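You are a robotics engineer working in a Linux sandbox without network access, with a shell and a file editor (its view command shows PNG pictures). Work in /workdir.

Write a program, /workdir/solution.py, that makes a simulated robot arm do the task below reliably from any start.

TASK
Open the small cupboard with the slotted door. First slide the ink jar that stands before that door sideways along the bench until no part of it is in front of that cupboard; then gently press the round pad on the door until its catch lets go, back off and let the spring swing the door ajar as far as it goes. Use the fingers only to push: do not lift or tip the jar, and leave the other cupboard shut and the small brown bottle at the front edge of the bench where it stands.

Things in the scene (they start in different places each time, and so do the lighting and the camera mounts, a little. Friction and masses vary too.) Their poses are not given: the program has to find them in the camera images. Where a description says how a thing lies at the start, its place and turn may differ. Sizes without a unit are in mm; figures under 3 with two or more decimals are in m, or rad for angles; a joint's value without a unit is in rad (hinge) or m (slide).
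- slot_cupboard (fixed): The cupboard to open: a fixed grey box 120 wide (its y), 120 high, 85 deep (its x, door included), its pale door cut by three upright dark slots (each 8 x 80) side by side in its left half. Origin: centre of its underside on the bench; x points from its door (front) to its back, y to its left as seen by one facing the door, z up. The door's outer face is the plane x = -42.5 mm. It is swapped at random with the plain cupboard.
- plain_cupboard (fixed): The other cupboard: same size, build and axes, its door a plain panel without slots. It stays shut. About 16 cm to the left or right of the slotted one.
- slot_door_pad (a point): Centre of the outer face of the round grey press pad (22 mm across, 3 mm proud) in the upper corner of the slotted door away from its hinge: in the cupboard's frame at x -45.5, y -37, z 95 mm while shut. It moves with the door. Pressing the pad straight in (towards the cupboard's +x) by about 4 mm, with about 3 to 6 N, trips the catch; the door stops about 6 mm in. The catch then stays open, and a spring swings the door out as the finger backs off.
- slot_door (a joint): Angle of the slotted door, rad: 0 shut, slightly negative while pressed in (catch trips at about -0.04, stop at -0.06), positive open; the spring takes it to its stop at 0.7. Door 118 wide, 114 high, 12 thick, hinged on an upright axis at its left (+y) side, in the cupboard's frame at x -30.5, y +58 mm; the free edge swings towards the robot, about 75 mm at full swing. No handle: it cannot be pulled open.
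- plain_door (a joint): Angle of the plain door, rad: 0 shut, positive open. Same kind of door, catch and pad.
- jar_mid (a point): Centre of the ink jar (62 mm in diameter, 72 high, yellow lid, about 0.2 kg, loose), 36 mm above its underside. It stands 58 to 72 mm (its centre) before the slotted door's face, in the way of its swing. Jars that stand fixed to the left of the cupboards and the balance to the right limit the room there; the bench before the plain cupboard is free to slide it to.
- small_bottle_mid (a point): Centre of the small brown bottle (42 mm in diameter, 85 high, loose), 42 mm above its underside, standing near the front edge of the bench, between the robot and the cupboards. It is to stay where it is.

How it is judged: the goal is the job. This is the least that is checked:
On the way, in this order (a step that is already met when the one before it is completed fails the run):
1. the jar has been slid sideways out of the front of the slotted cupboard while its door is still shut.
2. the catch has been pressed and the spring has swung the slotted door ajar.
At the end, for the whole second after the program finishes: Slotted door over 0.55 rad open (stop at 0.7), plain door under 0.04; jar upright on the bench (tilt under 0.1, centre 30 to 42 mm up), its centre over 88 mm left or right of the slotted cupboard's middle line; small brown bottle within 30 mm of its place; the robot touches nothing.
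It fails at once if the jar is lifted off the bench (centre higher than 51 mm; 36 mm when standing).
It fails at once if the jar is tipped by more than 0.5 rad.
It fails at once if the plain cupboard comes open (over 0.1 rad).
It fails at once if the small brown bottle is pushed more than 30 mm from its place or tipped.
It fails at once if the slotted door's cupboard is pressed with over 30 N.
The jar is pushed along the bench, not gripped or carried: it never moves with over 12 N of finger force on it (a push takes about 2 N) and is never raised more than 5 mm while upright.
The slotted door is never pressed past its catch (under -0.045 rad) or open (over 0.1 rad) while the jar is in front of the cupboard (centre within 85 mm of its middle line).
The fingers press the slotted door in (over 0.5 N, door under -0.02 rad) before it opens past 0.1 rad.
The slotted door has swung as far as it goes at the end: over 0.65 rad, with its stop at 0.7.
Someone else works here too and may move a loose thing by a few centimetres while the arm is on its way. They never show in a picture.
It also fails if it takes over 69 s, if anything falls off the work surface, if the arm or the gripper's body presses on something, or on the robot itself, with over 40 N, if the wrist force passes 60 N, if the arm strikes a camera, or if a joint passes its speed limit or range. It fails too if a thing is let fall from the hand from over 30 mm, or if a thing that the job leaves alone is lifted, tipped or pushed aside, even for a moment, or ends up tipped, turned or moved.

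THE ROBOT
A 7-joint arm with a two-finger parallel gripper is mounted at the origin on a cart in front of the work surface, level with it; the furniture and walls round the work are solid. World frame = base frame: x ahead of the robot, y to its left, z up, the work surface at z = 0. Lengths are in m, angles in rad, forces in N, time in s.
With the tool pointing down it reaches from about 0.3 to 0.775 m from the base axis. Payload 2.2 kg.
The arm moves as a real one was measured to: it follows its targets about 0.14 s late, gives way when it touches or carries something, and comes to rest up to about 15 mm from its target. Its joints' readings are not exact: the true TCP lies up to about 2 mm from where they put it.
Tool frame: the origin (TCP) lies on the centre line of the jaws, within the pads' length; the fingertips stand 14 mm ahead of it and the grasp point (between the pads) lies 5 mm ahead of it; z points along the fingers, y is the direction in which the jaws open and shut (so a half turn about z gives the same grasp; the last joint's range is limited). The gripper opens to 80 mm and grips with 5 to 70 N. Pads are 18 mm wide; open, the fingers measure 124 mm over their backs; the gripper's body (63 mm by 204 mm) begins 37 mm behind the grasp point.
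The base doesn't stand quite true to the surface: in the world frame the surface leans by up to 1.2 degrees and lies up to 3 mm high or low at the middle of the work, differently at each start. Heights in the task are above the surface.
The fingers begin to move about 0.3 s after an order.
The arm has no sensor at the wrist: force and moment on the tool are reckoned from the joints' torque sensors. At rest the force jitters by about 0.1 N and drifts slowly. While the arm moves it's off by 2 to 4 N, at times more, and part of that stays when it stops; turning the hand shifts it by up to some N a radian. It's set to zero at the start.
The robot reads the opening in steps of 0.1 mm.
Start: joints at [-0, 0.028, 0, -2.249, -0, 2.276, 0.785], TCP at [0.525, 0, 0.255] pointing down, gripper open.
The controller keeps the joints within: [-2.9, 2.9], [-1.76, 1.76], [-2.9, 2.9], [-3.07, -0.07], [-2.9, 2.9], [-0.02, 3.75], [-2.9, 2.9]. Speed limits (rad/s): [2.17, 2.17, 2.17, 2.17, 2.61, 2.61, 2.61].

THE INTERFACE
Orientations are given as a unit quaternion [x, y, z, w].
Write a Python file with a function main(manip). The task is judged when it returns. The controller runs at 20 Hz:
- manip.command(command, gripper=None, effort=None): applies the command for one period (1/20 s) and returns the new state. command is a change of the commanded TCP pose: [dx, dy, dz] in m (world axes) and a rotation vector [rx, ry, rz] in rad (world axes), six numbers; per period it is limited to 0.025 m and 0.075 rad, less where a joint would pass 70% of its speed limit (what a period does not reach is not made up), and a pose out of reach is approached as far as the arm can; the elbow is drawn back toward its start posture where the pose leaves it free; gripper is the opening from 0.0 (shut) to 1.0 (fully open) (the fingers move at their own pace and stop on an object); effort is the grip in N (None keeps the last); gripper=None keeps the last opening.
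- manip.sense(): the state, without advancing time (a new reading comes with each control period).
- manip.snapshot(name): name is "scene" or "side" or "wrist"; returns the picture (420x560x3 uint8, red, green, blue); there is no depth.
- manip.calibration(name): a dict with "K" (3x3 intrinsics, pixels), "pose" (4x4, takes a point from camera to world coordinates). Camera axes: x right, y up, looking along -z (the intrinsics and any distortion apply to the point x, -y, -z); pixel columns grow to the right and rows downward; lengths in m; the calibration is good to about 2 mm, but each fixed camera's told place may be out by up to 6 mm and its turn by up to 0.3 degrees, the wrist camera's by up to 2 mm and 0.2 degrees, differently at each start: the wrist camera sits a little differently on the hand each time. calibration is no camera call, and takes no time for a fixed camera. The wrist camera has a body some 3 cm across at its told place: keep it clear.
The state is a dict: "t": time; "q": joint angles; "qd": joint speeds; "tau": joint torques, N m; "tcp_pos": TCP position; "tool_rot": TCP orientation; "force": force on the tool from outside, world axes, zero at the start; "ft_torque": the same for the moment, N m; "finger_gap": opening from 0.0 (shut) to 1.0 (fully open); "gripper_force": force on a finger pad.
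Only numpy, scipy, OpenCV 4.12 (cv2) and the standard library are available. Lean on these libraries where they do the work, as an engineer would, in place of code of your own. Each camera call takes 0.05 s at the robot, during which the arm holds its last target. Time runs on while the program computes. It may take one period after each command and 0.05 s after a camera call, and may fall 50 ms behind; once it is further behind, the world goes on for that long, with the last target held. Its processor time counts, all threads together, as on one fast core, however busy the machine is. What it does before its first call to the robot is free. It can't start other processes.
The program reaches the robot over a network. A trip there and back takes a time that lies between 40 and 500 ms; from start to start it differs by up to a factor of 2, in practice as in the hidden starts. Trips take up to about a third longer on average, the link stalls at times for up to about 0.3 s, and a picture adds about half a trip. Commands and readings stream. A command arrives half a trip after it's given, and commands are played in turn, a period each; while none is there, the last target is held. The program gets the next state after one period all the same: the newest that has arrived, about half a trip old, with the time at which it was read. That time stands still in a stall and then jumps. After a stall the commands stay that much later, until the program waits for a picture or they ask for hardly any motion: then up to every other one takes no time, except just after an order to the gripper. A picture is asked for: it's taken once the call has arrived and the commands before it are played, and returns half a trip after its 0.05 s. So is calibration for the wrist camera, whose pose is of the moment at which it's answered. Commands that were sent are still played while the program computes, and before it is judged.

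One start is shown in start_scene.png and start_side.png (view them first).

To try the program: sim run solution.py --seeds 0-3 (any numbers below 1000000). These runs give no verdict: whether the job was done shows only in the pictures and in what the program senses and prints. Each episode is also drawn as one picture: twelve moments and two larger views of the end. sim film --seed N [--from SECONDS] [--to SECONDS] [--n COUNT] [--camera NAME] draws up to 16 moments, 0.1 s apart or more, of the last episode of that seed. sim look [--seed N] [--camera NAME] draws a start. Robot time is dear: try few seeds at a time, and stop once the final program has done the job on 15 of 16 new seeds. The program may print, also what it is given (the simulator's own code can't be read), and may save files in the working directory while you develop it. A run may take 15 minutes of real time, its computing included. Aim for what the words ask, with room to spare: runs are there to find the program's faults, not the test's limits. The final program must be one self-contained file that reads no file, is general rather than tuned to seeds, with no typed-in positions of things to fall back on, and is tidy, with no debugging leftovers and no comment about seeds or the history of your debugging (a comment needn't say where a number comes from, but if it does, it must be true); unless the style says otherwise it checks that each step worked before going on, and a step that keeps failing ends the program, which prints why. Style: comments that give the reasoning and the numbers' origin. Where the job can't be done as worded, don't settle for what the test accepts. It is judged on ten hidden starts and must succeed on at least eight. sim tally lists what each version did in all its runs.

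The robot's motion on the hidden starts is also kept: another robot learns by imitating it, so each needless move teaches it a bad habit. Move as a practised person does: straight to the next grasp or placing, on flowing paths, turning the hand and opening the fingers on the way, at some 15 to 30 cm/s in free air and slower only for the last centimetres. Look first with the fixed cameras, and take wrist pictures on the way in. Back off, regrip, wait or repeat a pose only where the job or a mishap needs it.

View /workdir/start_scene.png

View /workdir/start_side.png

```bash
cd /workdir; ls -la; sim --help; sim run --help; sim look --help; sim film --help; nproc; python3 -c "import cv2,scipy,numpy;print(cv2.__version__,scipy.__version__,numpy.__version__)"
```

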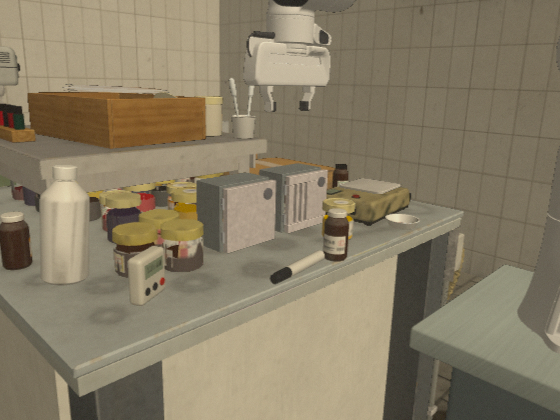

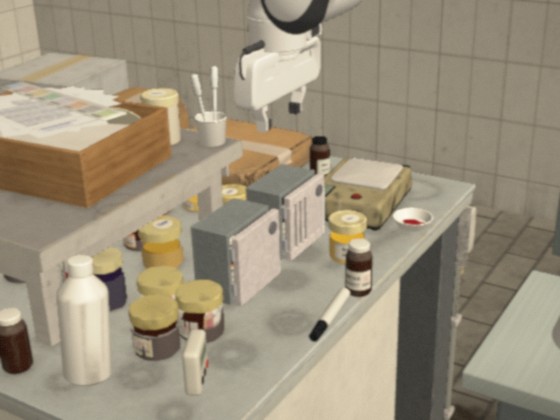

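```text
total 664
drwxr-xr-x  3 agent agent   4096 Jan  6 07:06 .
drwxr-xr-x 23 root  root    4096 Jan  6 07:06 ..
drwxr-xr-x  2 agent agent   4096 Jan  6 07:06 pics
-rw-r--r--  1 agent agent 347088 Jan  1  1970 start_scene.png
-rw-r--r--  1 agent agent 318970 Jan  1  1970 start_side.png
usage: sim [-h] {run,look,film,tally} ...

positional arguments:
  {run,look,film,tally}

options:
  -h, --help            show this help message and exit
usage: sim run [-h] [--seeds SEEDS] [--film] program

positional arguments:
  program

options:
  -h, --help     show this help message and exit
  --seeds SEEDS
  --film
usage: sim look [-h] [--seed SEED] [--camera CAMERA]

options:
  -h, --help       show this help message and exit
  --seed SEED
  --camera CAMERA
usage: sim film [-h] [--seed SEED] [--from START] [--to STOP] [--n N]
                [--camera CAMERA]

options:
  -h, --help       show this help message and exit
  --seed SEED
  --from START
  --to STOP
  --n N
  --camera CAMERA
4
4.12.0 1.16.1 2.3.5
```

```bash
cd /workdir; mkdir -p data; cat > grab.py <<'E'
import numpy as np, pickle, time, os
def main(m):
    d={'s':m.sense()}
    for c in ('scene','side','wrist'):
        d[c]=(m.snapshot(c),m.calibration(c)); print(c,m.sense()['t'],d[c][1])
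    print(d['s'])
    n=len(os.listdir('/workdir/data'))
    pickle.dump(d,open('/workdir/data/g_%d_%d.pkl'%(n,os.getpid()),'wb'))
E
sim run grab.py --seeds 0-3; ls data pics
```

```text
seed 0: ran (1.85 s)
  peaks (forces smoothed over 0.04 s; joint_speed as a share of its limit): {'wrist_N': 0.03, 'joint_speed': 0.0}
  printed:
    scene 0.1167 {'K': array([[471.54930267,   0.        , 280.89902619],
           [  0.        , 471.54930267, 200.3889201 ],
           [  0.        ,   0.        ,   1.        ]]), 'pose': array([[-0.72523553,  0.13283988, -0.67556421, -0.1109605 ],
           [-0.68767924, -0.18768192,  0.70133641,  0.62647653],
           [-0.03362575,  0.97320556,  0.22746482,  0.2720748 ],
           [ 0.        ,  0.        ,  0.        ,  1.        ]])}
    side 0.2667 {'K': array([[843.11793377,   0.        , 279.90398453],
           [  0.        , 843.11793377, 218.44756466],
           [  0.        ,   0.        ,   1.        ]]), 'pose': array([[-0.85644352,  0.20967739, -0.47174134, -0.16405527],
           [-0.51588117, -0.38171254,  0.76691731,  1.06851087],
           [-0.01926437,  0.90018383,  0.43508384,  0.66454995],
           [ 0.        ,  0.        ,  0.        ,  1.        ]])}
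    wrist 0.5167 {'K': array([[336.90624411,   0.        , 282.69943638],
           [  0.        , 336.90624411, 213.92763506],
           [  0.        ,   0.        ,   1.        ]]), 'pose': array([[-1.09841076e-04,  9.33459032e-01,  3.58684017e-01,
             6.02532517e-01],
           [-9.99999541e-01,  2.38775894e-04, -9.27636933e-04,
            -1.73079405e-02],
           [-9.51556170e-04, -3.58683954e-01,  9.33458577e-01,
             3.31535238e-01],
           [ 0.00000000e+00,  0.00000000e+00,  0.00000000e+00,
             1.00000000e+00]])}
    {'t': 0.0, 'q': array([-1.22060481e-04,  2.93858829e-02,  1.42414693e-04, -2.24823582e+00,
           -2.72944219e-07,  2.27610734e+00,  7.85442124e-01]), 'qd': array([-0.00079823,  0.00020482, -0.00034   , -0.00013653,  0.00013355,
            0.00099739,  0.00015748]), 'tau': array([ -0.33054591, -29.31904411,  -0.29142033,  21.06199978,
             0.48642914,   2.33704596,  -0.06800971]), 'tcp_pos': array([5.25019039e-01, 1.09572114e-05, 2.54063393e-01]), 'tool_rot': array([ 9.99999713e-01, -1.23219285e-05, -7.57181773e-04, -1.96358133e-06]), 'force': array([0., 0., 0.]), 'ft_torque': array([-0.00363986, -0.00235439, -0.00547492]), 'gripper_force': 0.0, 'finger_gap': 1.0001490683229814}
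seed 1: ran (1.85 s)
  peaks (forces smoothed over 0.04 s; joint_speed as a share of its limit): {'wrist_N': 0.04, 'joint_speed': 0.0}
  printed:
    scene 0.1167 {'K': array([[471.54930267,   0.        , 280.89902619],
           [  0.        , 471.54930267, 200.3889201 ],
           [  0.        ,   0.        ,   1.        ]]), 'pose': array([[-0.69834407,  0.1754709 , -0.6939204 , -0.09041547],
           [-0.71572346, -0.1611026 ,  0.67954829,  0.6481481 ],
           [ 0.00744857,  0.97121363,  0.23809368,  0.27414059],
           [ 0.        ,  0.        ,  0.        ,  1.        ]])}
    side 0.275 {'K': array([[843.11793377,   0.        , 279.90398453],
           [  0.        , 843.11793377, 218.44756466],
           [  0.        ,   0.        ,   1.        ]]), 'pose': array([[-0.865279  ,  0.23297883, -0.4438616 , -0.13546517],
           [-0.50122217, -0.38746206,  0.77372443,  1.08157912],
           [ 0.00828188,  0.89196077,  0.45203693,  0.68251353],
           [ 0.        ,  0.        ,  0.        ,  1.        ]])}
    wrist 0.5167 {'K': array([[336.90624411,   0.        , 282.69943638],
           [  0.        , 336.90624411, 213.92763506],
           [  0.        ,   0.        ,   1.        ]]), 'pose': array([[-1.10302941e-04,  9.33461407e-01,  3.58677835e-01,
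             6.02531743e-01],
           [-9.99999541e-01,  2.38394265e-04, -9.27948994e-04,
            -1.73059494e-02],
           [-9.51711313e-04, -3.58677773e-01,  9.33460952e-01,
             3.31538536e-01],
           [ 0.00000000e+00,  0.00000000e+00,  0.00000000e+00,
             1.00000000e+00]])}
    {'t': 0.0, 'q': array([-9.52762401e-05,  2.93999921e-02,  1.04934314e-04, -2.24826413e+00,
            7.32501250e-06,  2.27617613e+00,  7.85388748e-01]), 'qd': array([-0.00069141,  0.00010758,  0.00071378,  0.00107027,  0.00057631,
            0.00045528,  0.00017219]), 'tau': array([ 1.16066897e-02, -2.89468921e+01,  4.53704091e-02,  2.12336956e+01,
            4.94476235e-01,  2.36728039e+00, -6.87868979e-02]), 'tcp_pos': array([5.25020970e-01, 6.01913850e-06, 2.54049753e-01]), 'tool_rot': array([ 9.99999723e-01,  6.56017503e-06, -7.43996758e-04, -4.32854564e-06]), 'force': array([0., 0., 0.]), 'ft_torque': array([ 0.00540271, -0.01236114,  0.00365717]), 'gripper_force': 0.0, 'finger_gap': 1.0001490683229814}
seed 2: ran (1.81 s)
  peaks (forces smoothed over 0.04 s; joint_speed as a share of its limit): {'wrist_N': 0.03, 'joint_speed': 0.0}
  printed:
    scene 0.1167 {'K': array([[471.54930267,   0.        , 280.89902619],
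           [  0.        , 471.54930267, 200.3889201 ],
           [  0.        ,   0.        ,   1.        ]]), 'pose': array([[-0.7093919 ,  0.16273126, -0.68577086, -0.11668137],
           [-0.70474295, -0.17761204,  0.68687069,  0.62536958],
           [-0.01002583,  0.97055268,  0.24068025,  0.27666449],
           [ 0.        ,  0.        ,  0.        ,  1.        ]])}
    side 0.2583 {'K': array([[843.11793377,   0.        , 279.90398453],
           [  0.        , 843.11793377, 218.44756466],
           [  0.        ,   0.        ,   1.        ]]), 'pose': array([[-0.85212252,  0.20730785, -0.48053165, -0.14399188],
           [-0.522244  , -0.39629348,  0.75512428,  1.06642938],
           [-0.03388837,  0.89441318,  0.44595588,  0.67992938],
           [ 0.        ,  0.        ,  0.        ,  1.        ]])}
    wrist 0.475 {'K': array([[336.90624411,   0.        , 282.69943638],
           [  0.        , 336.90624411, 213.92763506],
           [  0.        ,   0.        ,   1.        ]]), 'pose': array([[-1.09745368e-04,  9.33458606e-01,  3.58685125e-01,
             6.02533627e-01],
           [-9.99999541e-01,  2.38847233e-04, -9.27552606e-04,
            -1.73043582e-02],
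           [-9.51502912e-04, -3.58685062e-01,  9.33458152e-01,
             3.31530277e-01],
           [ 0.00000000e+00,  0.00000000e+00,  0.00000000e+00,
             1.00000000e+00]])}
    {'t': 0.0, 'q': array([-5.92339594e-05,  2.94139355e-02,  1.22407922e-04, -2.24823809e+00,
           -2.18262871e-05,  2.27620149e+00,  7.85406643e-01]), 'qd': array([ 4.90682682e-04,  4.37047624e-04,  3.88722237e-04, -9.45079275e-04,
           -8.42548879e-05,  7.19015884e-05,  8.21350472e-05]), 'tau': array([ -0.40707095, -29.40435012,  -0.37199989,  21.02130961,
             0.48718856,   2.33057535,  -0.07397886]), 'tcp_pos': array([5.25035302e-01, 3.12536960e-05, 2.54055937e-01]), 'tool_rot': array([ 9.99999736e-01,  3.38251302e-05, -7.25267875e-04,  6.52997132e-06]), 'force': array([0., 0., 0.]), 'ft_torque': array([ 0.00136065,  0.00709862, -0.00386617]), 'gripper_force': 0.0, 'finger_gap': 1.0001490683229814}
seed 3: ran (1.93 s)
  peaks (forces smoothed over 0.04 s; joint_speed as a share of its limit): {'wrist_N': 0.03, 'joint_speed': 0.0}
  printed:
    scene 0.1333 {'K': array([[471.54930267,   0.        , 280.89902619],
           [  0.        , 471.54930267, 200.3889201 ],
           [  0.        ,   0.        ,   1.        ]]), 'pose': array([[-0.69879998,  0.15391495, -0.69856194, -0.11151451],
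           [-0.71529647, -0.14293536,  0.6840471 ,  0.63929273],
           [ 0.00543587,  0.97769099,  0.20997805,  0.26510849],
           [ 0.        ,  0.        ,  0.        ,  1.        ]])}
    side 0.3083 {'K': array([[843.11793377,   0.        , 279.90398453],
           [  0.        , 843.11793377, 218.44756466],
           [  0.        ,   0.        ,   1.        ]]), 'pose': array([[-0.83545829,  0.24506439, -0.49188707, -0.17777514],
           [-0.54950491, -0.36057866,  0.75367591,  1.06952526],
           [ 0.00733515,  0.89995915,  0.43591252,  0.6559996 ],
           [ 0.        ,  0.        ,  0.        ,  1.        ]])}
    wrist 0.5917 {'K': array([[336.90624411,   0.        , 282.69943638],
           [  0.        , 336.90624411, 213.92763506],
           [  0.        ,   0.        ,   1.        ]]), 'pose': array([[-1.09721812e-04,  9.33455475e-01,  3.58693272e-01,
             6.02534455e-01],
           [-9.99999541e-01,  2.38879024e-04, -9.27546518e-04,
            -1.73068485e-02],
           [-9.51507675e-04, -3.58693209e-01,  9.33455021e-01,
             3.31526009e-01],
           [ 0.00000000e+00,  0.00000000e+00,  0.00000000e+00,
             1.00000000e+00]])}
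    {'t': 0.0, 'q': array([-8.49772908e-05,  2.94222816e-02,  9.54384781e-05, -2.24823956e+00,
            4.36581255e-05,  2.27616845e+00,  7.85415407e-01]), 'qd': array([ 0.00012398,  0.00050972, -0.00029902, -0.00103369, -0.00046057,
           -0.00032064,  0.00010138]), 'tau': array([ -0.1464985 , -29.76582727,  -0.12240789,  20.8461643 ,
             0.47782539,   2.30542861,  -0.06634338]), 'tcp_pos': array([5.25027272e-01, 1.00357533e-05, 2.54048023e-01]), 'tool_rot': array([ 9.99999721e-01, -1.81537233e-05, -7.46695376e-04, -1.80024752e-05]), 'force': array([0., 0., 0.]), 'ft_torque': array([-0.00359574, -0.00499872, -0.00764392]), 'gripper_force': 0.0, 'finger_gap': 1.0001490683229814}
4 run
data:
g_0_875.pkl
g_1_877.pkl
g_2_870.pkl
g_3_874.pkl

pics:
```

```bash
cd /workdir; cat > mont.py <<'E'
import pickle,glob,cv2,numpy as np
rows=[]
for f in sorted(glob.glob('data/g_*')):
    d=pickle.load(open(f,'rb')); print(f,d['scene'][1]['pose'][:3,3])
    rows.append(np.hstack([d[c][0] for c in('scene','side','wrist')]))
cv2.imwrite('m.png',np.vstack(rows)[...,::-1])
E
python3 mont.py; ls -R . | head -40
```

View /workdir/m.png

```text
data/g_0_875.pkl [-0.09041547  0.6481481   0.27414059]
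data/g_1_877.pkl [-0.11668137  0.62536958  0.27666449]
data/g_2_870.pkl [-0.1109605   0.62647653  0.2720748 ]
data/g_3_874.pkl [-0.11151451  0.63929273  0.26510849]
.:
data
grab.py
m.png
mont.py
pics
start_scene.png
start_side.png

./data:
g_0_875.pkl
g_1_877.pkl
g_2_870.pkl
g_3_874.pkl

./pics:
```

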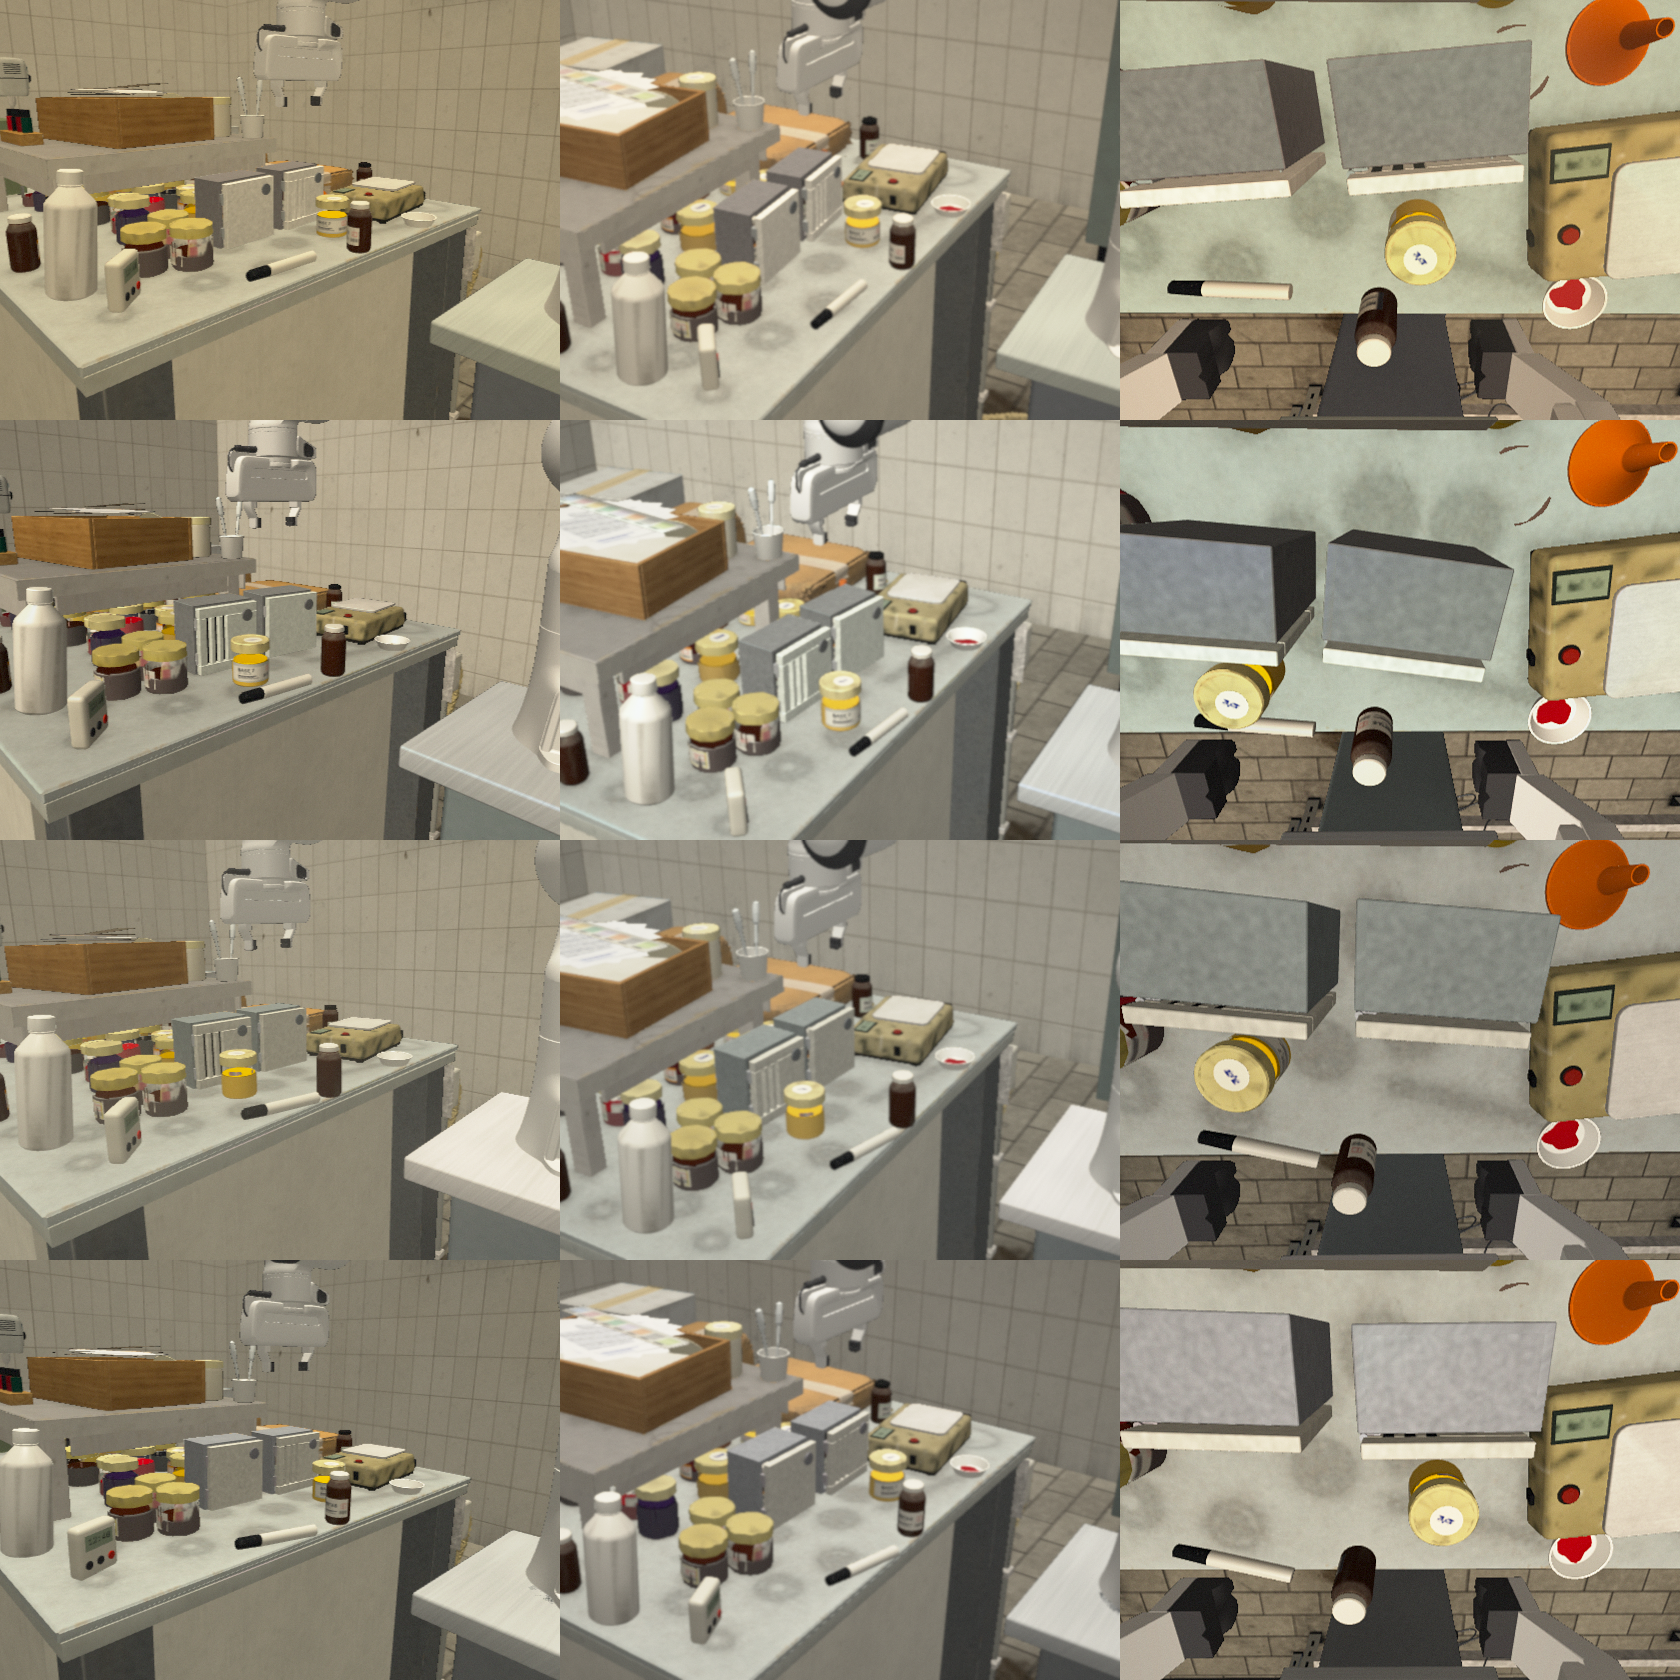

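```bash
cd /workdir; cat > z.py <<'E'
import pickle,glob,cv2,numpy as np
fs=sorted(glob.glob('data/g_*'))
rows=[]
for f in fs[:3]:
    d=pickle.load(open(f,'rb'))
    a=cv2.resize(d['scene'][0][140:300,150:400],None,fx=3.5,fy=3.5,interpolation=cv2.INTER_CUBIC)
    b=cv2.resize(d['side'][0][140:300,140:390],None,fx=3.5,fy=3.5,interpolation=cv2.INTER_CUBIC)
    rows.append(np.hstack([a,b]))
cv2.imwrite('m.png',np.vstack(rows)[...,::-1])
rows=[cv2.resize(pickle.load(open(f,'rb'))['wrist'][0],None,fx=1.7,fy=1.7,interpolation=cv2.INTER_CUBIC) for f in fs]
cv2.imwrite('m2.png',np.vstack([np.hstack(rows[:2]),np.hstack(rows[2:4])])[...,::-1])
E
python3 z.py
```

View /workdir/m.png

View /workdir/m2.png

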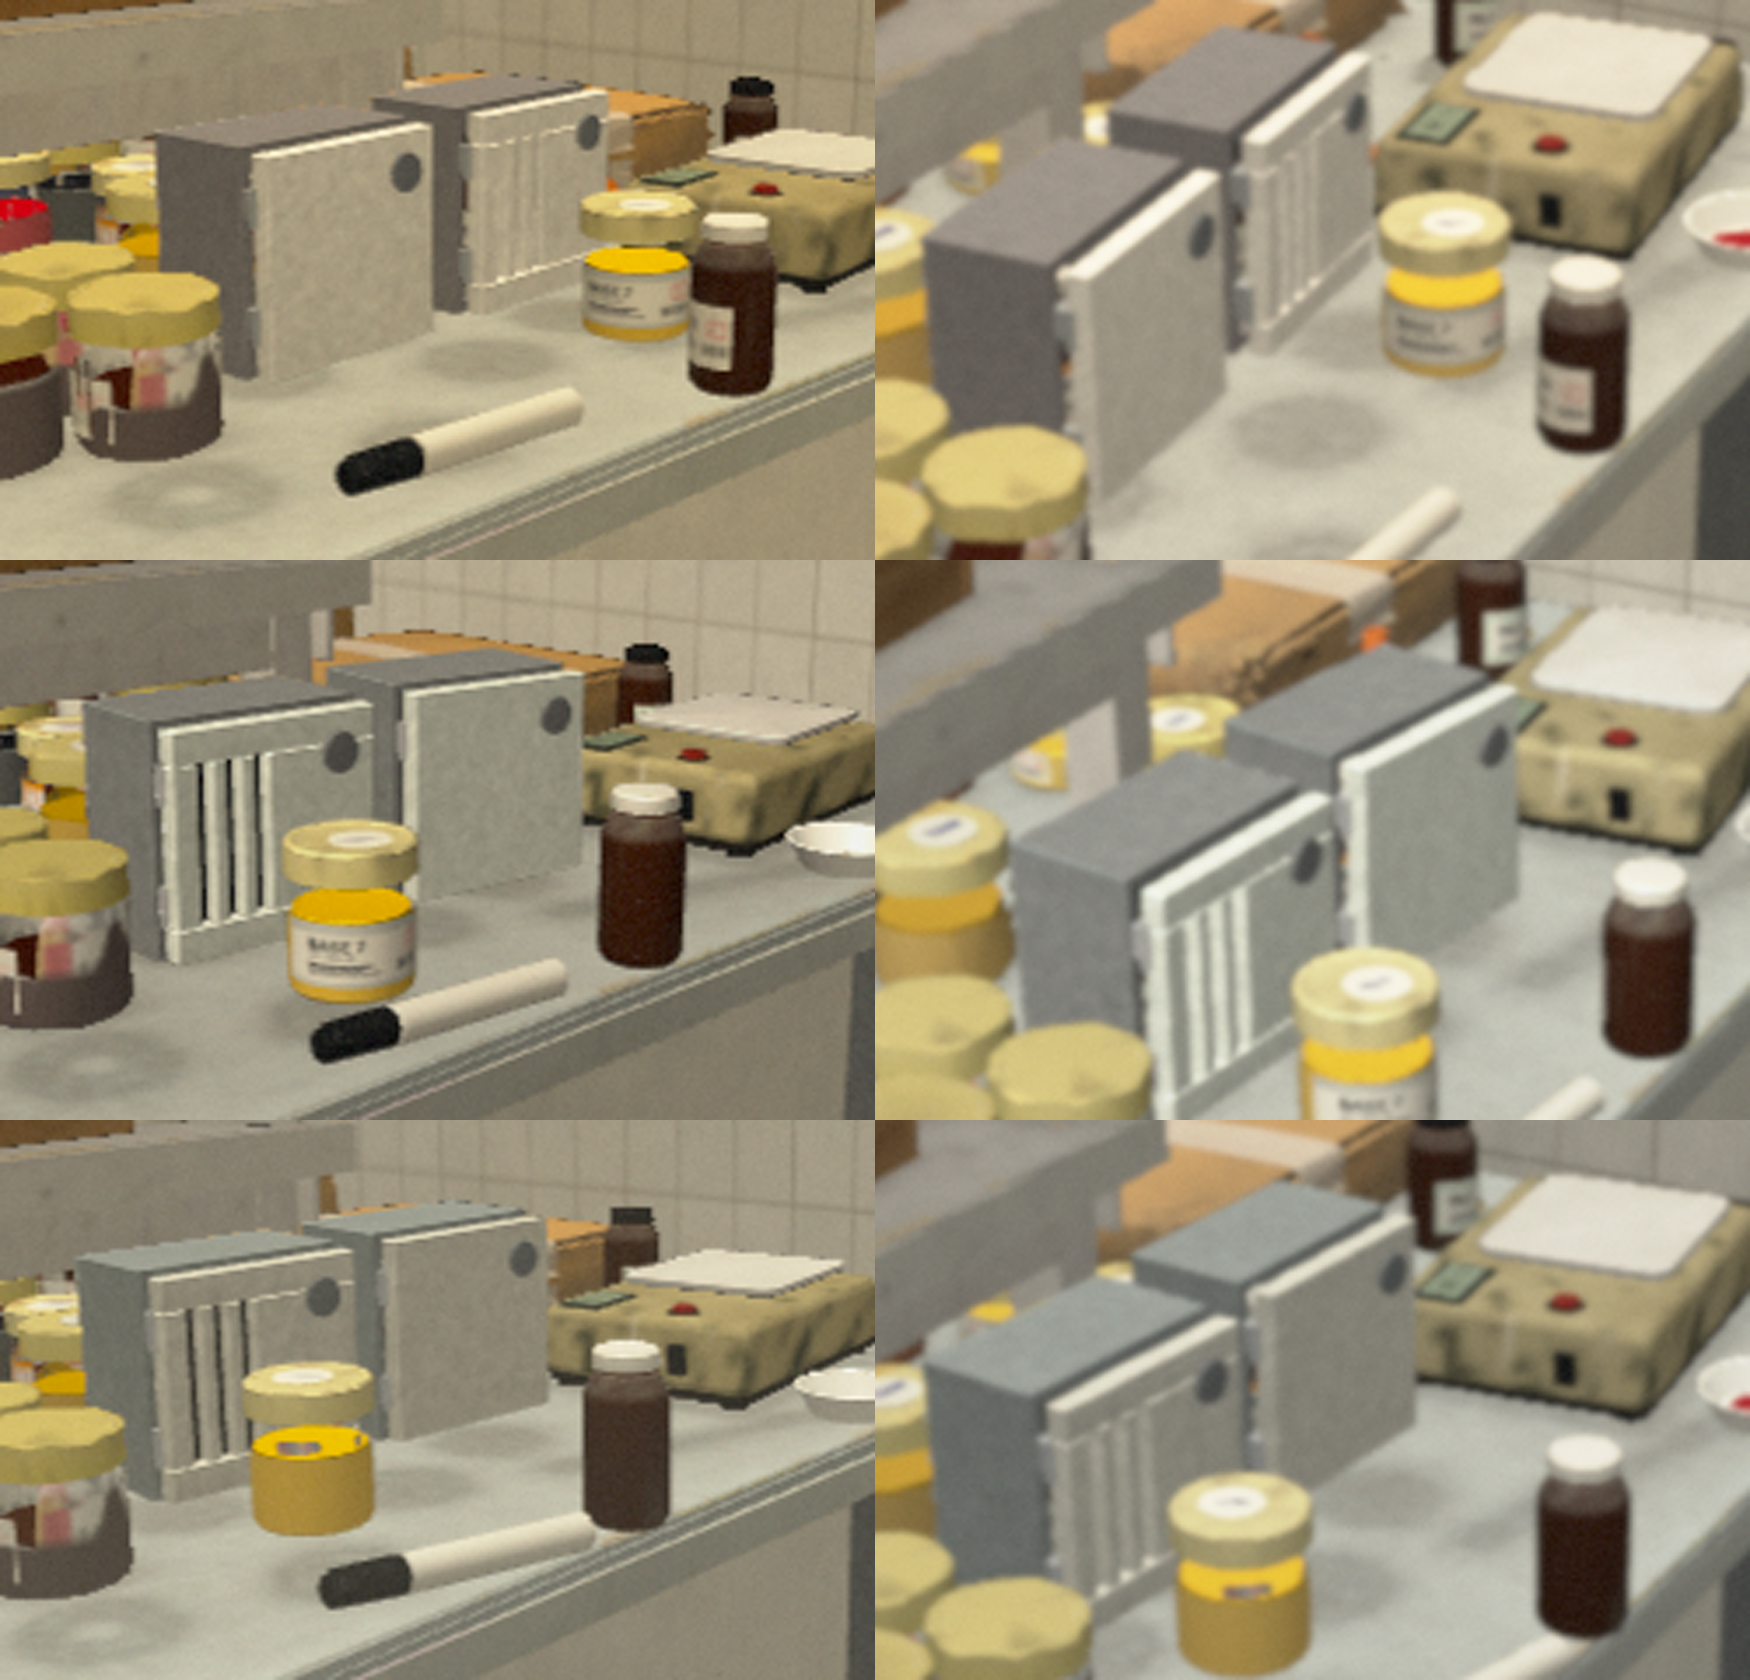

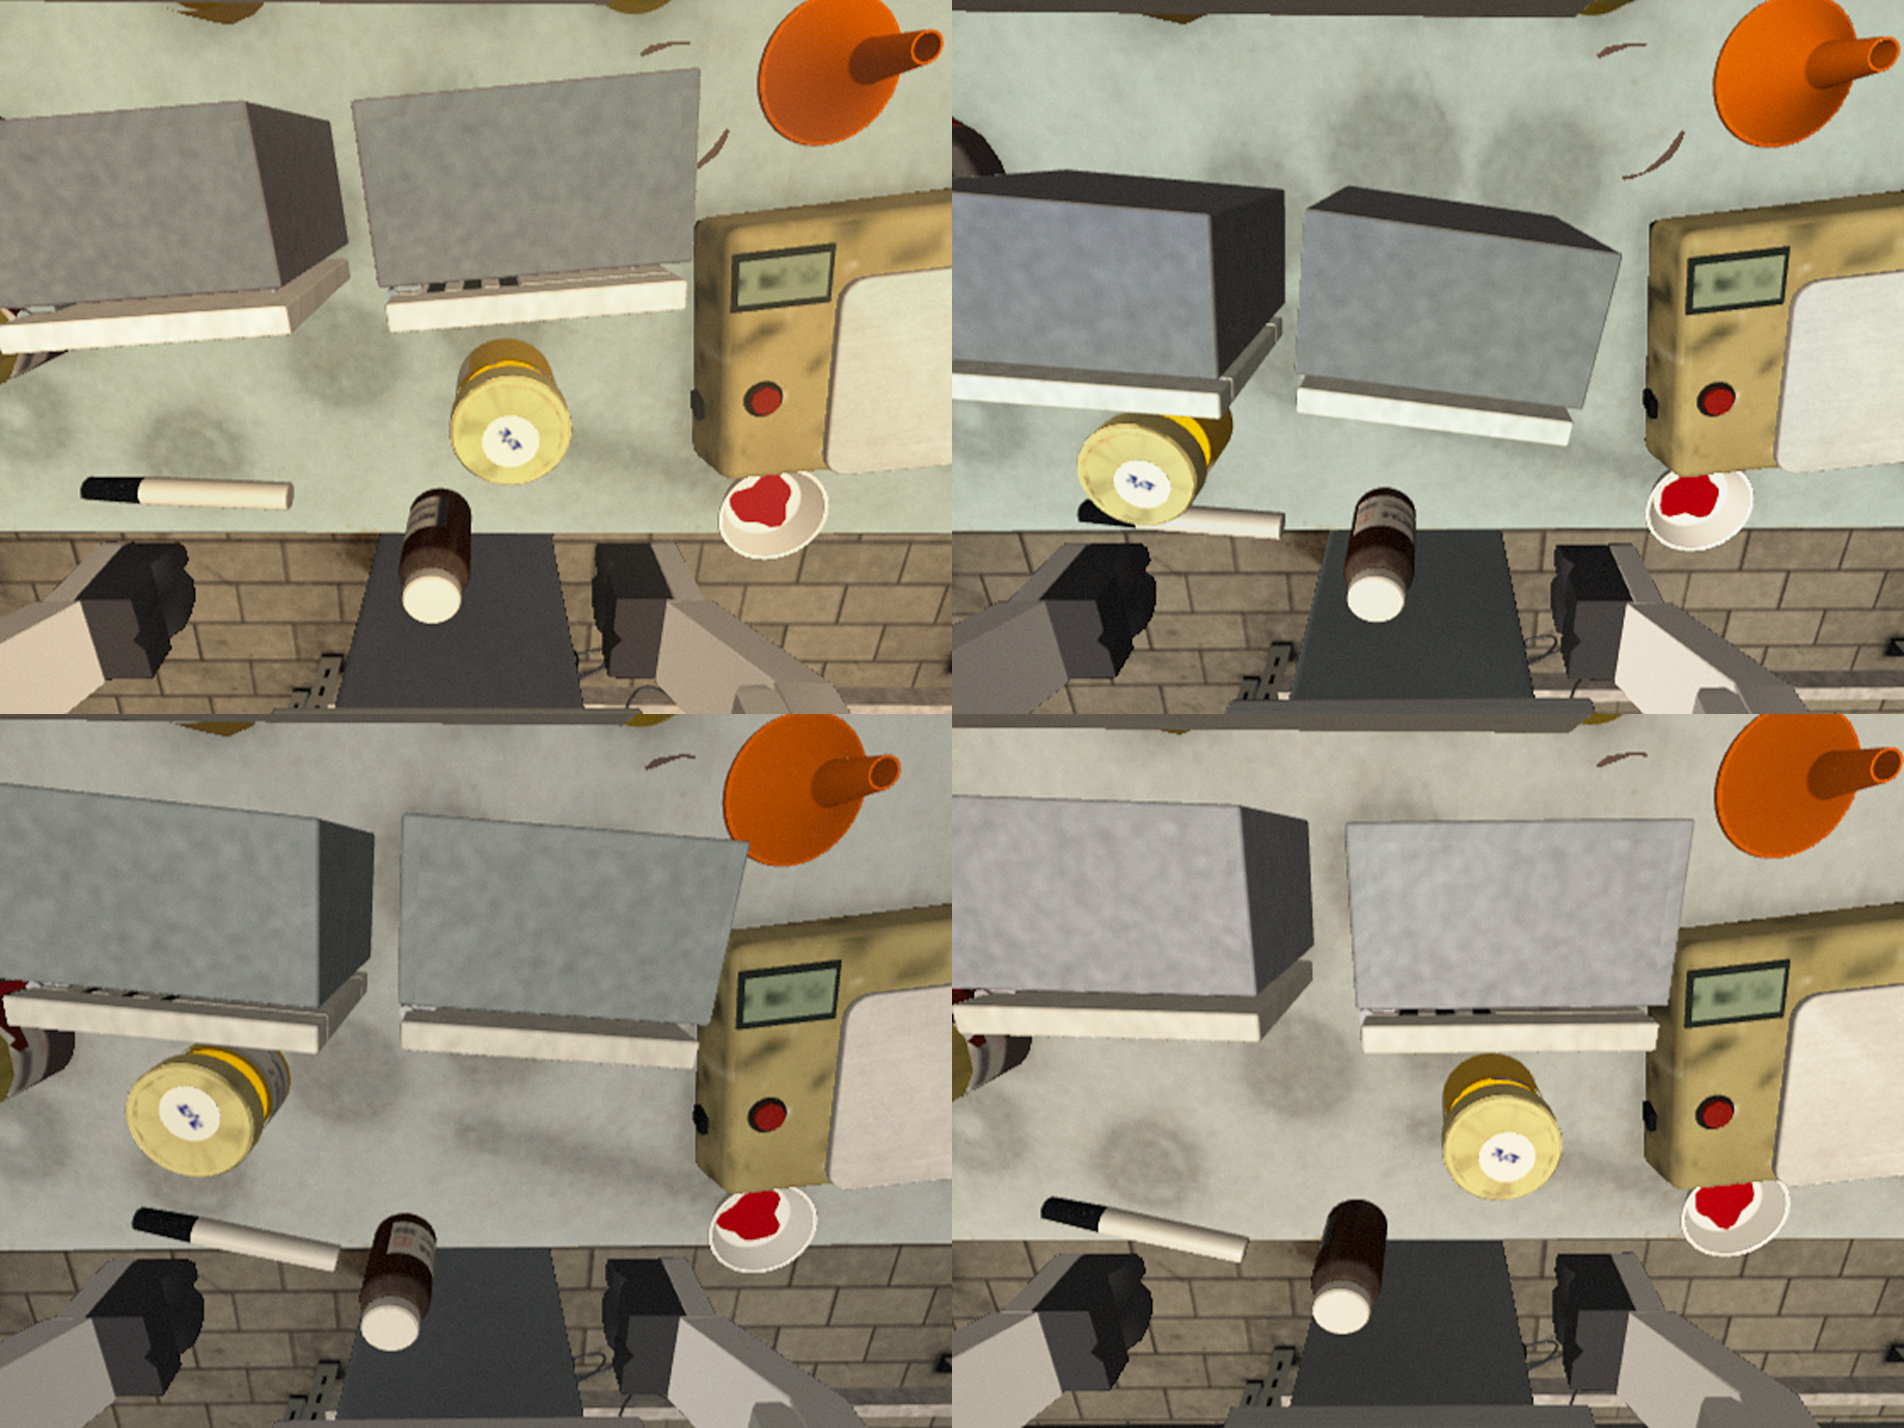

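```bash
cd /workdir; cat > util.py <<'E'
import pickle,glob,cv2,numpy as np
def proj(cal,P):
    P=np.asarray(P,float);T=cal['pose'];c=(P-T[:3,3])@T[:3,:3]*[1,-1,-1]
    u=c@cal['K'].T; return u[...,:2]/u[...,2:]
def back(cal,uv,z):
    T=cal['pose'];d=np.linalg.solve(cal['K'],[uv[0],uv[1],1])*[1,-1,-1];d=T[:3,:3]@d
    return T[:3,3]+d*(z-T[2,3])/d[2]
def tri(obs):
    A=np.zeros((3,3));b=np.zeros(3)
    for cal,uv in obs:
        o=cal['pose'][:3,3];d=back(cal,uv,0)-o;d/=np.linalg.norm(d);M=np.eye(3)-np.outer(d,d);A+=M;b+=M@o
    return np.linalg.solve(A,b)
E
cat > t.py <<'E'
from util import *
fs=sorted(glob.glob('data/g_*'))
D=[pickle.load(open(f,'rb')) for f in fs]
W={0:dict(top=[(353,101),(699,69),(388,287),(693,261)],door=[(386,305),(389,331),(686,280),(686,306)],jar=(511,430),bot=(432,599),pen=[(82,488),(292,495)],bal=[(697,222),(697,455),(722,475)],dish=(774,512),edge=(300,533)),
1:dict(top=[(1307,210),(1620,253),(1297,372),(1583,408)],door=[(1299,387),(1297,410),(1571,421),(1568,446)],jar=(1138,472),bot=(1375,598),pen=[(1079,512),(1283,526)],bal=[(1652,222),(1650,455)],dish=(1700,510),edge=(1500,530)),
2:dict(top=[(403,814),(748,842),(398,1004),(712,1024)],door=[(402,1022),(402,1049),(697,1040),(695,1067)],jar=(190,1116),bot=(390,1327),pen=[(134,1218),(338,1260)],bal=[(697,1160)],dish=(762,1230),edge=(500,1248)),
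3:dict(top=[(1347,823),(1693,820),(1358,1010),(1666,1005)],door=[(1362,1024),(1363,1052),(1658,1022),(1656,1049)],jar=(1502,1147),bot=(1341,1310),pen=[(1043,1206),(1246,1250)],bal=[(1647,1160)],dish=(1735,1215),edge=(1500,1241))}
Z=dict(top=.12,door=.117,jar=.072,bot=.085,pen=.008,bal=.04,dish=.015,edge=0)
for i,w in W.items():
    print(i)
    for k,v in w.items():
        v=np.atleast_2d(v).astype(float);v=(v-[952*(i%2),714*(i//2)]+.5)/1.7-.5
        print(' ',k,[tuple(np.round(back(D[i]['wrist'][1],p,Z[k])[:2]*1000).tolist()) for p in v])
# ortho
out=[]
for d in D:
  row=[]
  for c,z in(('wrist',0),('side',0),('side',.075)):
    X,Y=np.meshgrid(np.arange(.8,.3,-.001),np.arange(.35,-.3,-.001),indexing='ij')
    uv=proj(d[c][1],np.dstack([X,Y,0*X+z])).astype(np.float32)
    im=cv2.remap(d[c][0],uv,None,cv2.INTER_LINEAR)
    for k in range(0,500,50): im[k,::4]=(255,0,0)
    for k in range(0,650,50): im[::4,k]=(255,0,0)
    row.append(im)
  out.append(np.hstack(row))
cv2.imwrite('m.png',np.vstack(out[:3])[...,::-1])
E
python3 t.py
```

View /workdir/m.png

```text
0
  top [(616.0, 26.0), (626.0, -89.0), (552.0, 18.0), (562.0, -96.0)]
  door [(544.0, 20.0), (534.0, 19.0), (554.0, -95.0), (544.0, -96.0)]
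  jar [(467.0, -32.0)]
  bot [(370.0, 10.0)]
  pen [(390.0, 247.0), (385.0, 108.0)]
  bal [(566.0, -125.0), (434.0, -142.0), (421.0, -159.0)]
  dish [(377.0, -210.0)]
  edge [(348.0, 110.0)]
1
  top [(580.0, 28.0), (565.0, -86.0), (518.0, 37.0), (502.0, -78.0)]
  door [(510.0, 38.0), (500.0, 39.0), (495.0, -75.0), (483.0, -74.0)]
  jar [(442.0, 137.0)]
  bot [(371.0, 15.0)]
  pen [(372.0, 221.0), (360.0, 85.0)]
  bal [(566.0, -126.0), (434.0, -143.0)]
  dish [(378.0, -192.0)]
  edge [(351.0, -64.0)]
2
  top [(616.0, 9.0), (608.0, -108.0), (551.0, 14.0), (543.0, -105.0)]
  door [(543.0, 13.0), (532.0, 14.0), (536.0, -102.0), (525.0, -102.0)]
  jar [(482.0, 128.0)]
  bot [(360.0, 33.0)]
  pen [(378.0, 215.0), (344.0, 82.0)]
  bal [(440.0, -142.0)]
  dish [(374.0, -202.0)]
  edge [(348.0, -30.0)]
3
  top [(614.0, 12.0), (614.0, -105.0), (549.0, 11.0), (551.0, -105.0)]
  door [(543.0, 10.0), (531.0, 10.0), (543.0, -104.0), (532.0, -105.0)]
  jar [(465.0, -52.0)]
  bot [(372.0, 33.0)]
  pen [(387.0, 241.0), (352.0, 111.0)]
  bal [(440.0, -140.0)]
  dish [(385.0, -214.0)]
  edge [(354.0, -64.0)]
```

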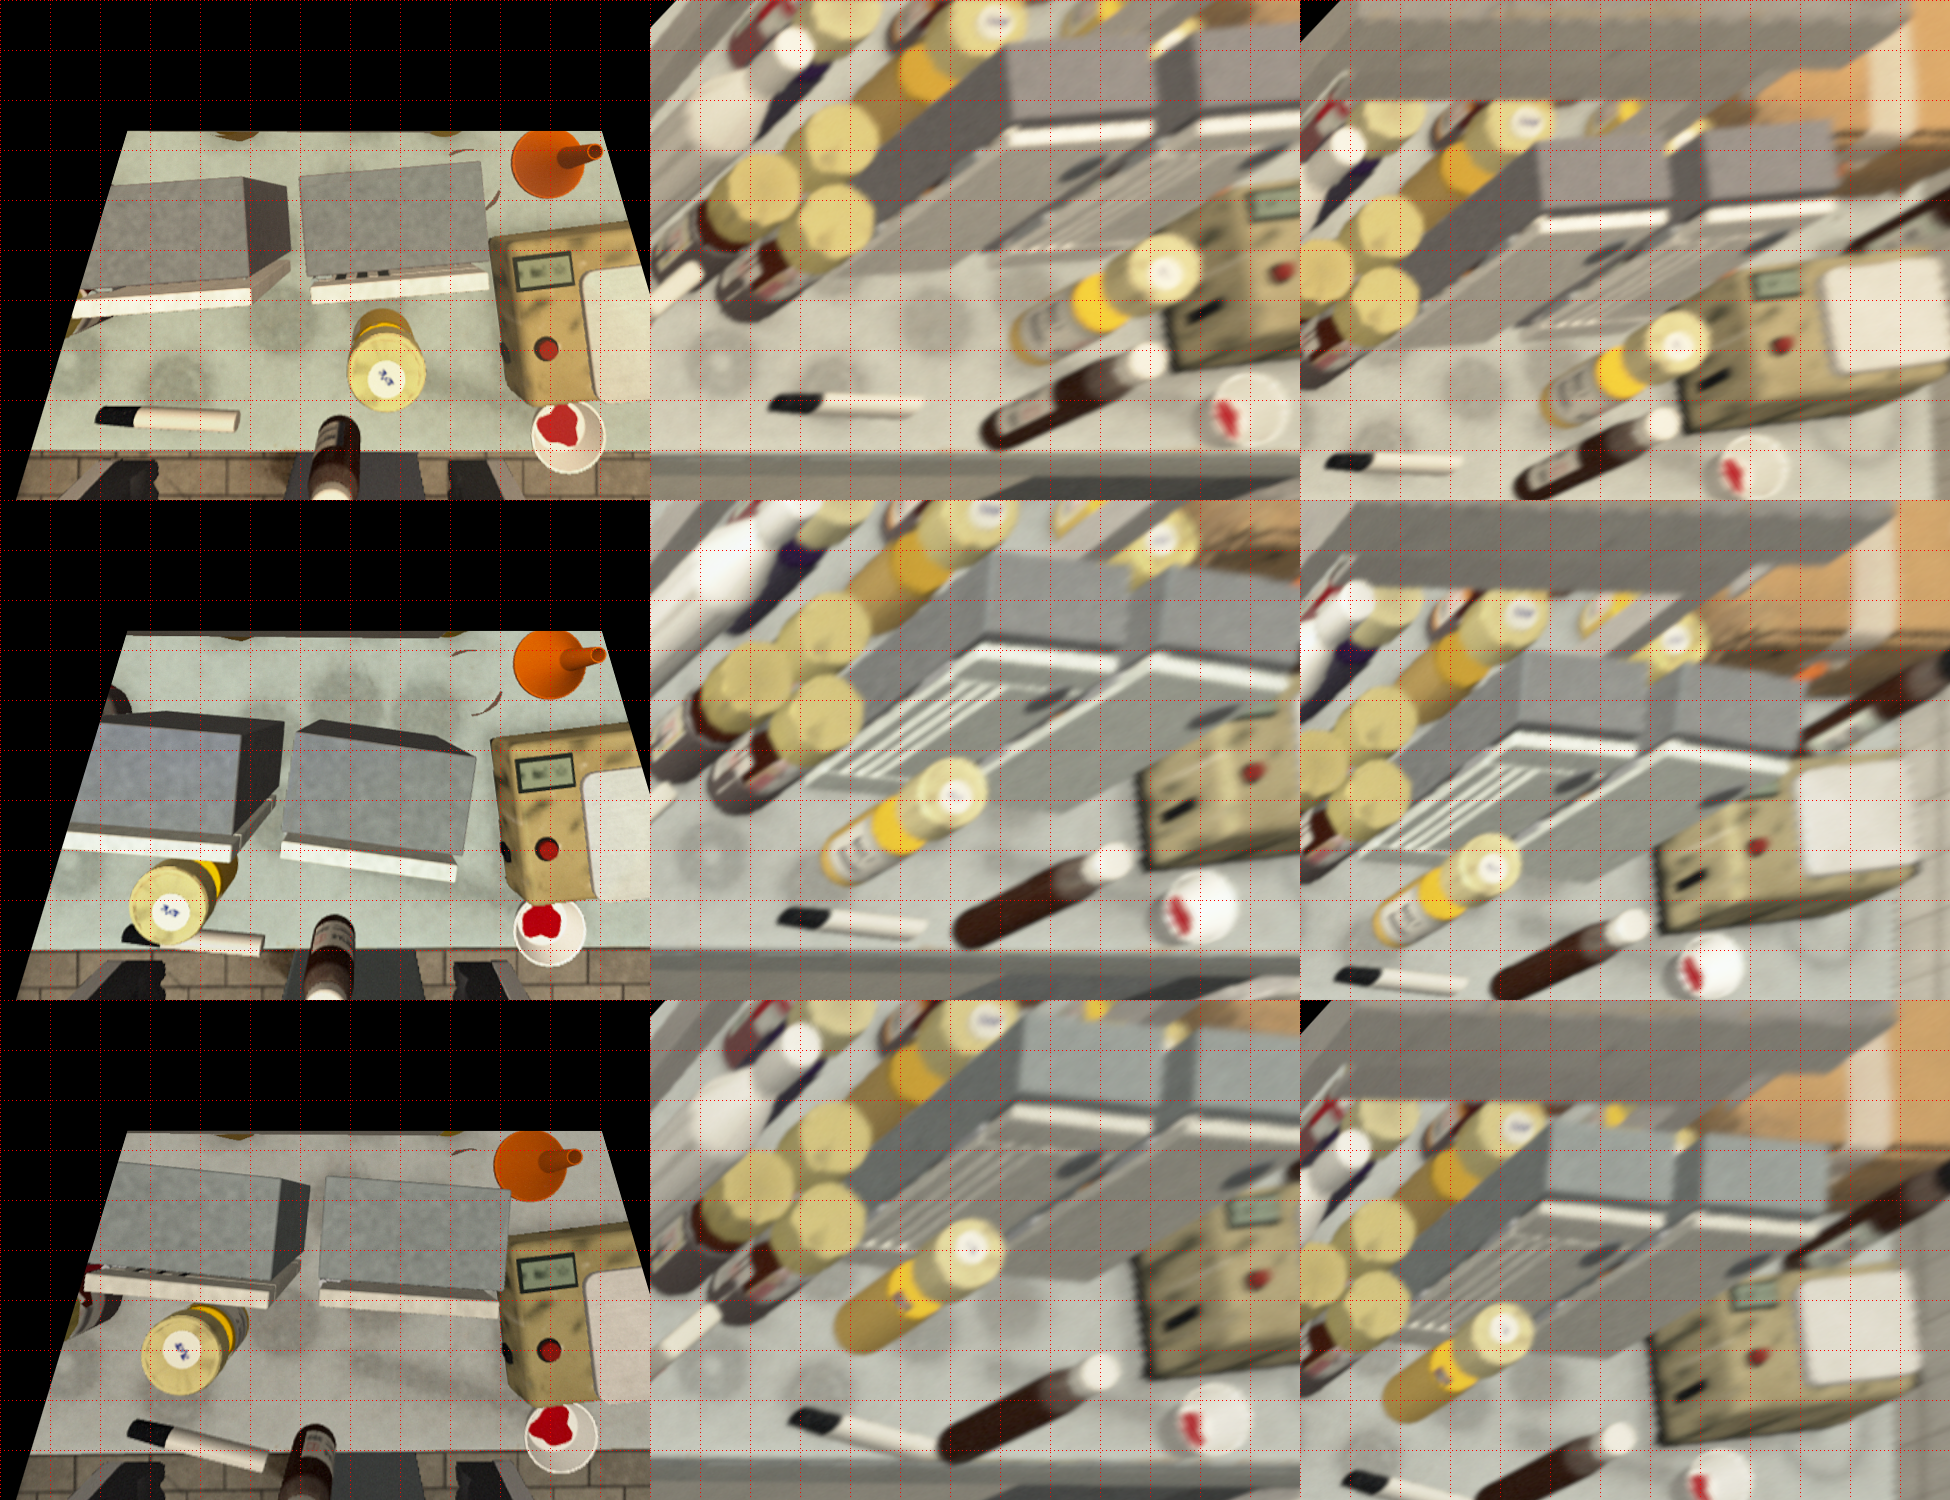

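```bash
cd /workdir; cat > ex1.py <<'E'
import numpy as np, pickle, os
from scipy.spatial.transform import Rotation as R
def main(m):
    s=m.sense(); d={'s':s}; log=[]; pics=[]
    for c in ('scene','side','wrist'):
        d[c]=(m.snapshot(c),m.calibration(c))
    p=np.array(s['tcp_pos']); yaw=[0.]
    def go(q,y,T):
        p0=p.copy(); y0=yaw[0]; n=int(T*20)
        for k in range(1,n+1):
            u=k/n; u=u*u*(3-2*u); pn=p0+(np.array(q)-p0)*u; yn=y0+(y-y0)*u
            st=m.command(np.r_[pn-p,0,0,yn-yaw[0]]); p[:]=pn; yaw[0]=yn; log.append((p.copy(),yn,st))
    def pic():
        a=m.sense(); im=m.snapshot('wrist'); b=m.sense(); cal=m.calibration('wrist'); c=m.sense()
        pics.append((im,cal,a,b,c,len(log)))
    go([.46,.04,.19],np.pi,3.3); pic(); go(p.copy(),np.pi,1.); pic()
    go([.45,.12,.15],np.pi,.8); go(p.copy(),np.pi,1.); pic()
    go([.45,-.04,.15],np.pi,2.); go(p.copy(),np.pi,1.); pic()
    d['end']={c:m.snapshot(c) for c in('scene','side')}
    d['log']=log; d['pics']=pics
    pickle.dump(d,open('/workdir/data/e_%d.pkl'%int(abs(d['scene'][1]['pose'][0,3])*1e6),'wb'))
E
sim run ex1.py --seeds 4-7
cat > t.py <<'E'
from util import *
import matplotlib; matplotlib.use('Agg'); import matplotlib.pyplot as plt
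fs=sorted(glob.glob('data/e_*'));D=[pickle.load(open(f,'rb')) for f in fs]
cv2.imwrite('m.png',np.vstack([np.hstack([d['wrist'][0]]+[p[0] for p in d['pics'][1:]]) for d in D])[...,::-1])
fig,ax=plt.subplots(4,3,figsize=(18,14))
from scipy.spatial.transform import Rotation as R
for d,a in zip(D,ax):
    L=d['log'];c=np.array([l[0] for l in L]);p=np.array([l[2]['tcp_pos'] for l in L])
    a[0].plot((p-c)*1e3);a[0].grid();a[0].set_ylim(-25,25);a[1].plot([l[2]['force'] for l in L])
    a[2].plot([(R.from_quat(l[2]['tool_rot'])*(R.from_rotvec([0,0,l[1]])*R.from_quat([1,0,0,0])).inv()).as_rotvec() for l in L]);a[2].set_ylim(-.06,.06);a[2].grid()
    print([[round(x['t'],2) for x in q[2:5]] for q in d['pics']],L[-1][2]['q'])
plt.savefig('m2.png')
E
python3 t.py
```

```text
seed 4: ran (12.63 s)
  peaks (forces smoothed over 0.04 s; joint_speed as a share of its limit): {'wrist_N': 0.94, 'joint_speed': 0.53}
seed 5: ran (12.82 s)
  peaks (forces smoothed over 0.04 s; joint_speed as a share of its limit): {'wrist_N': 0.94, 'joint_speed': 0.53}
seed 6: ran (12.62 s)
  peaks (forces smoothed over 0.04 s; joint_speed as a share of its limit): {'wrist_N': 0.95, 'joint_speed': 0.53}
seed 7: ran (12.18 s)
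  peaks (forces smoothed over 0.04 s; joint_speed as a share of its limit): {'wrist_N': 0.95, 'joint_speed': 0.53}
seed 4 drawn, picture: /workdir/pics/film_8_4.png
seed 5 drawn, picture: /workdir/pics/film_8_5.png
seed 6 drawn, picture: /workdir/pics/film_8_6.png
seed 7 drawn, picture: /workdir/pics/film_8_7.png
4 run
Traceback (most recent call last):
  File "/workdir/t.py", line 2, in <module>
    import matplotlib; matplotlib.use('Agg'); import matplotlib.pyplot as plt
    ^^^^^^^^^^^^^^^^^
ModuleNotFoundError: No module named 'matplotlib'
```

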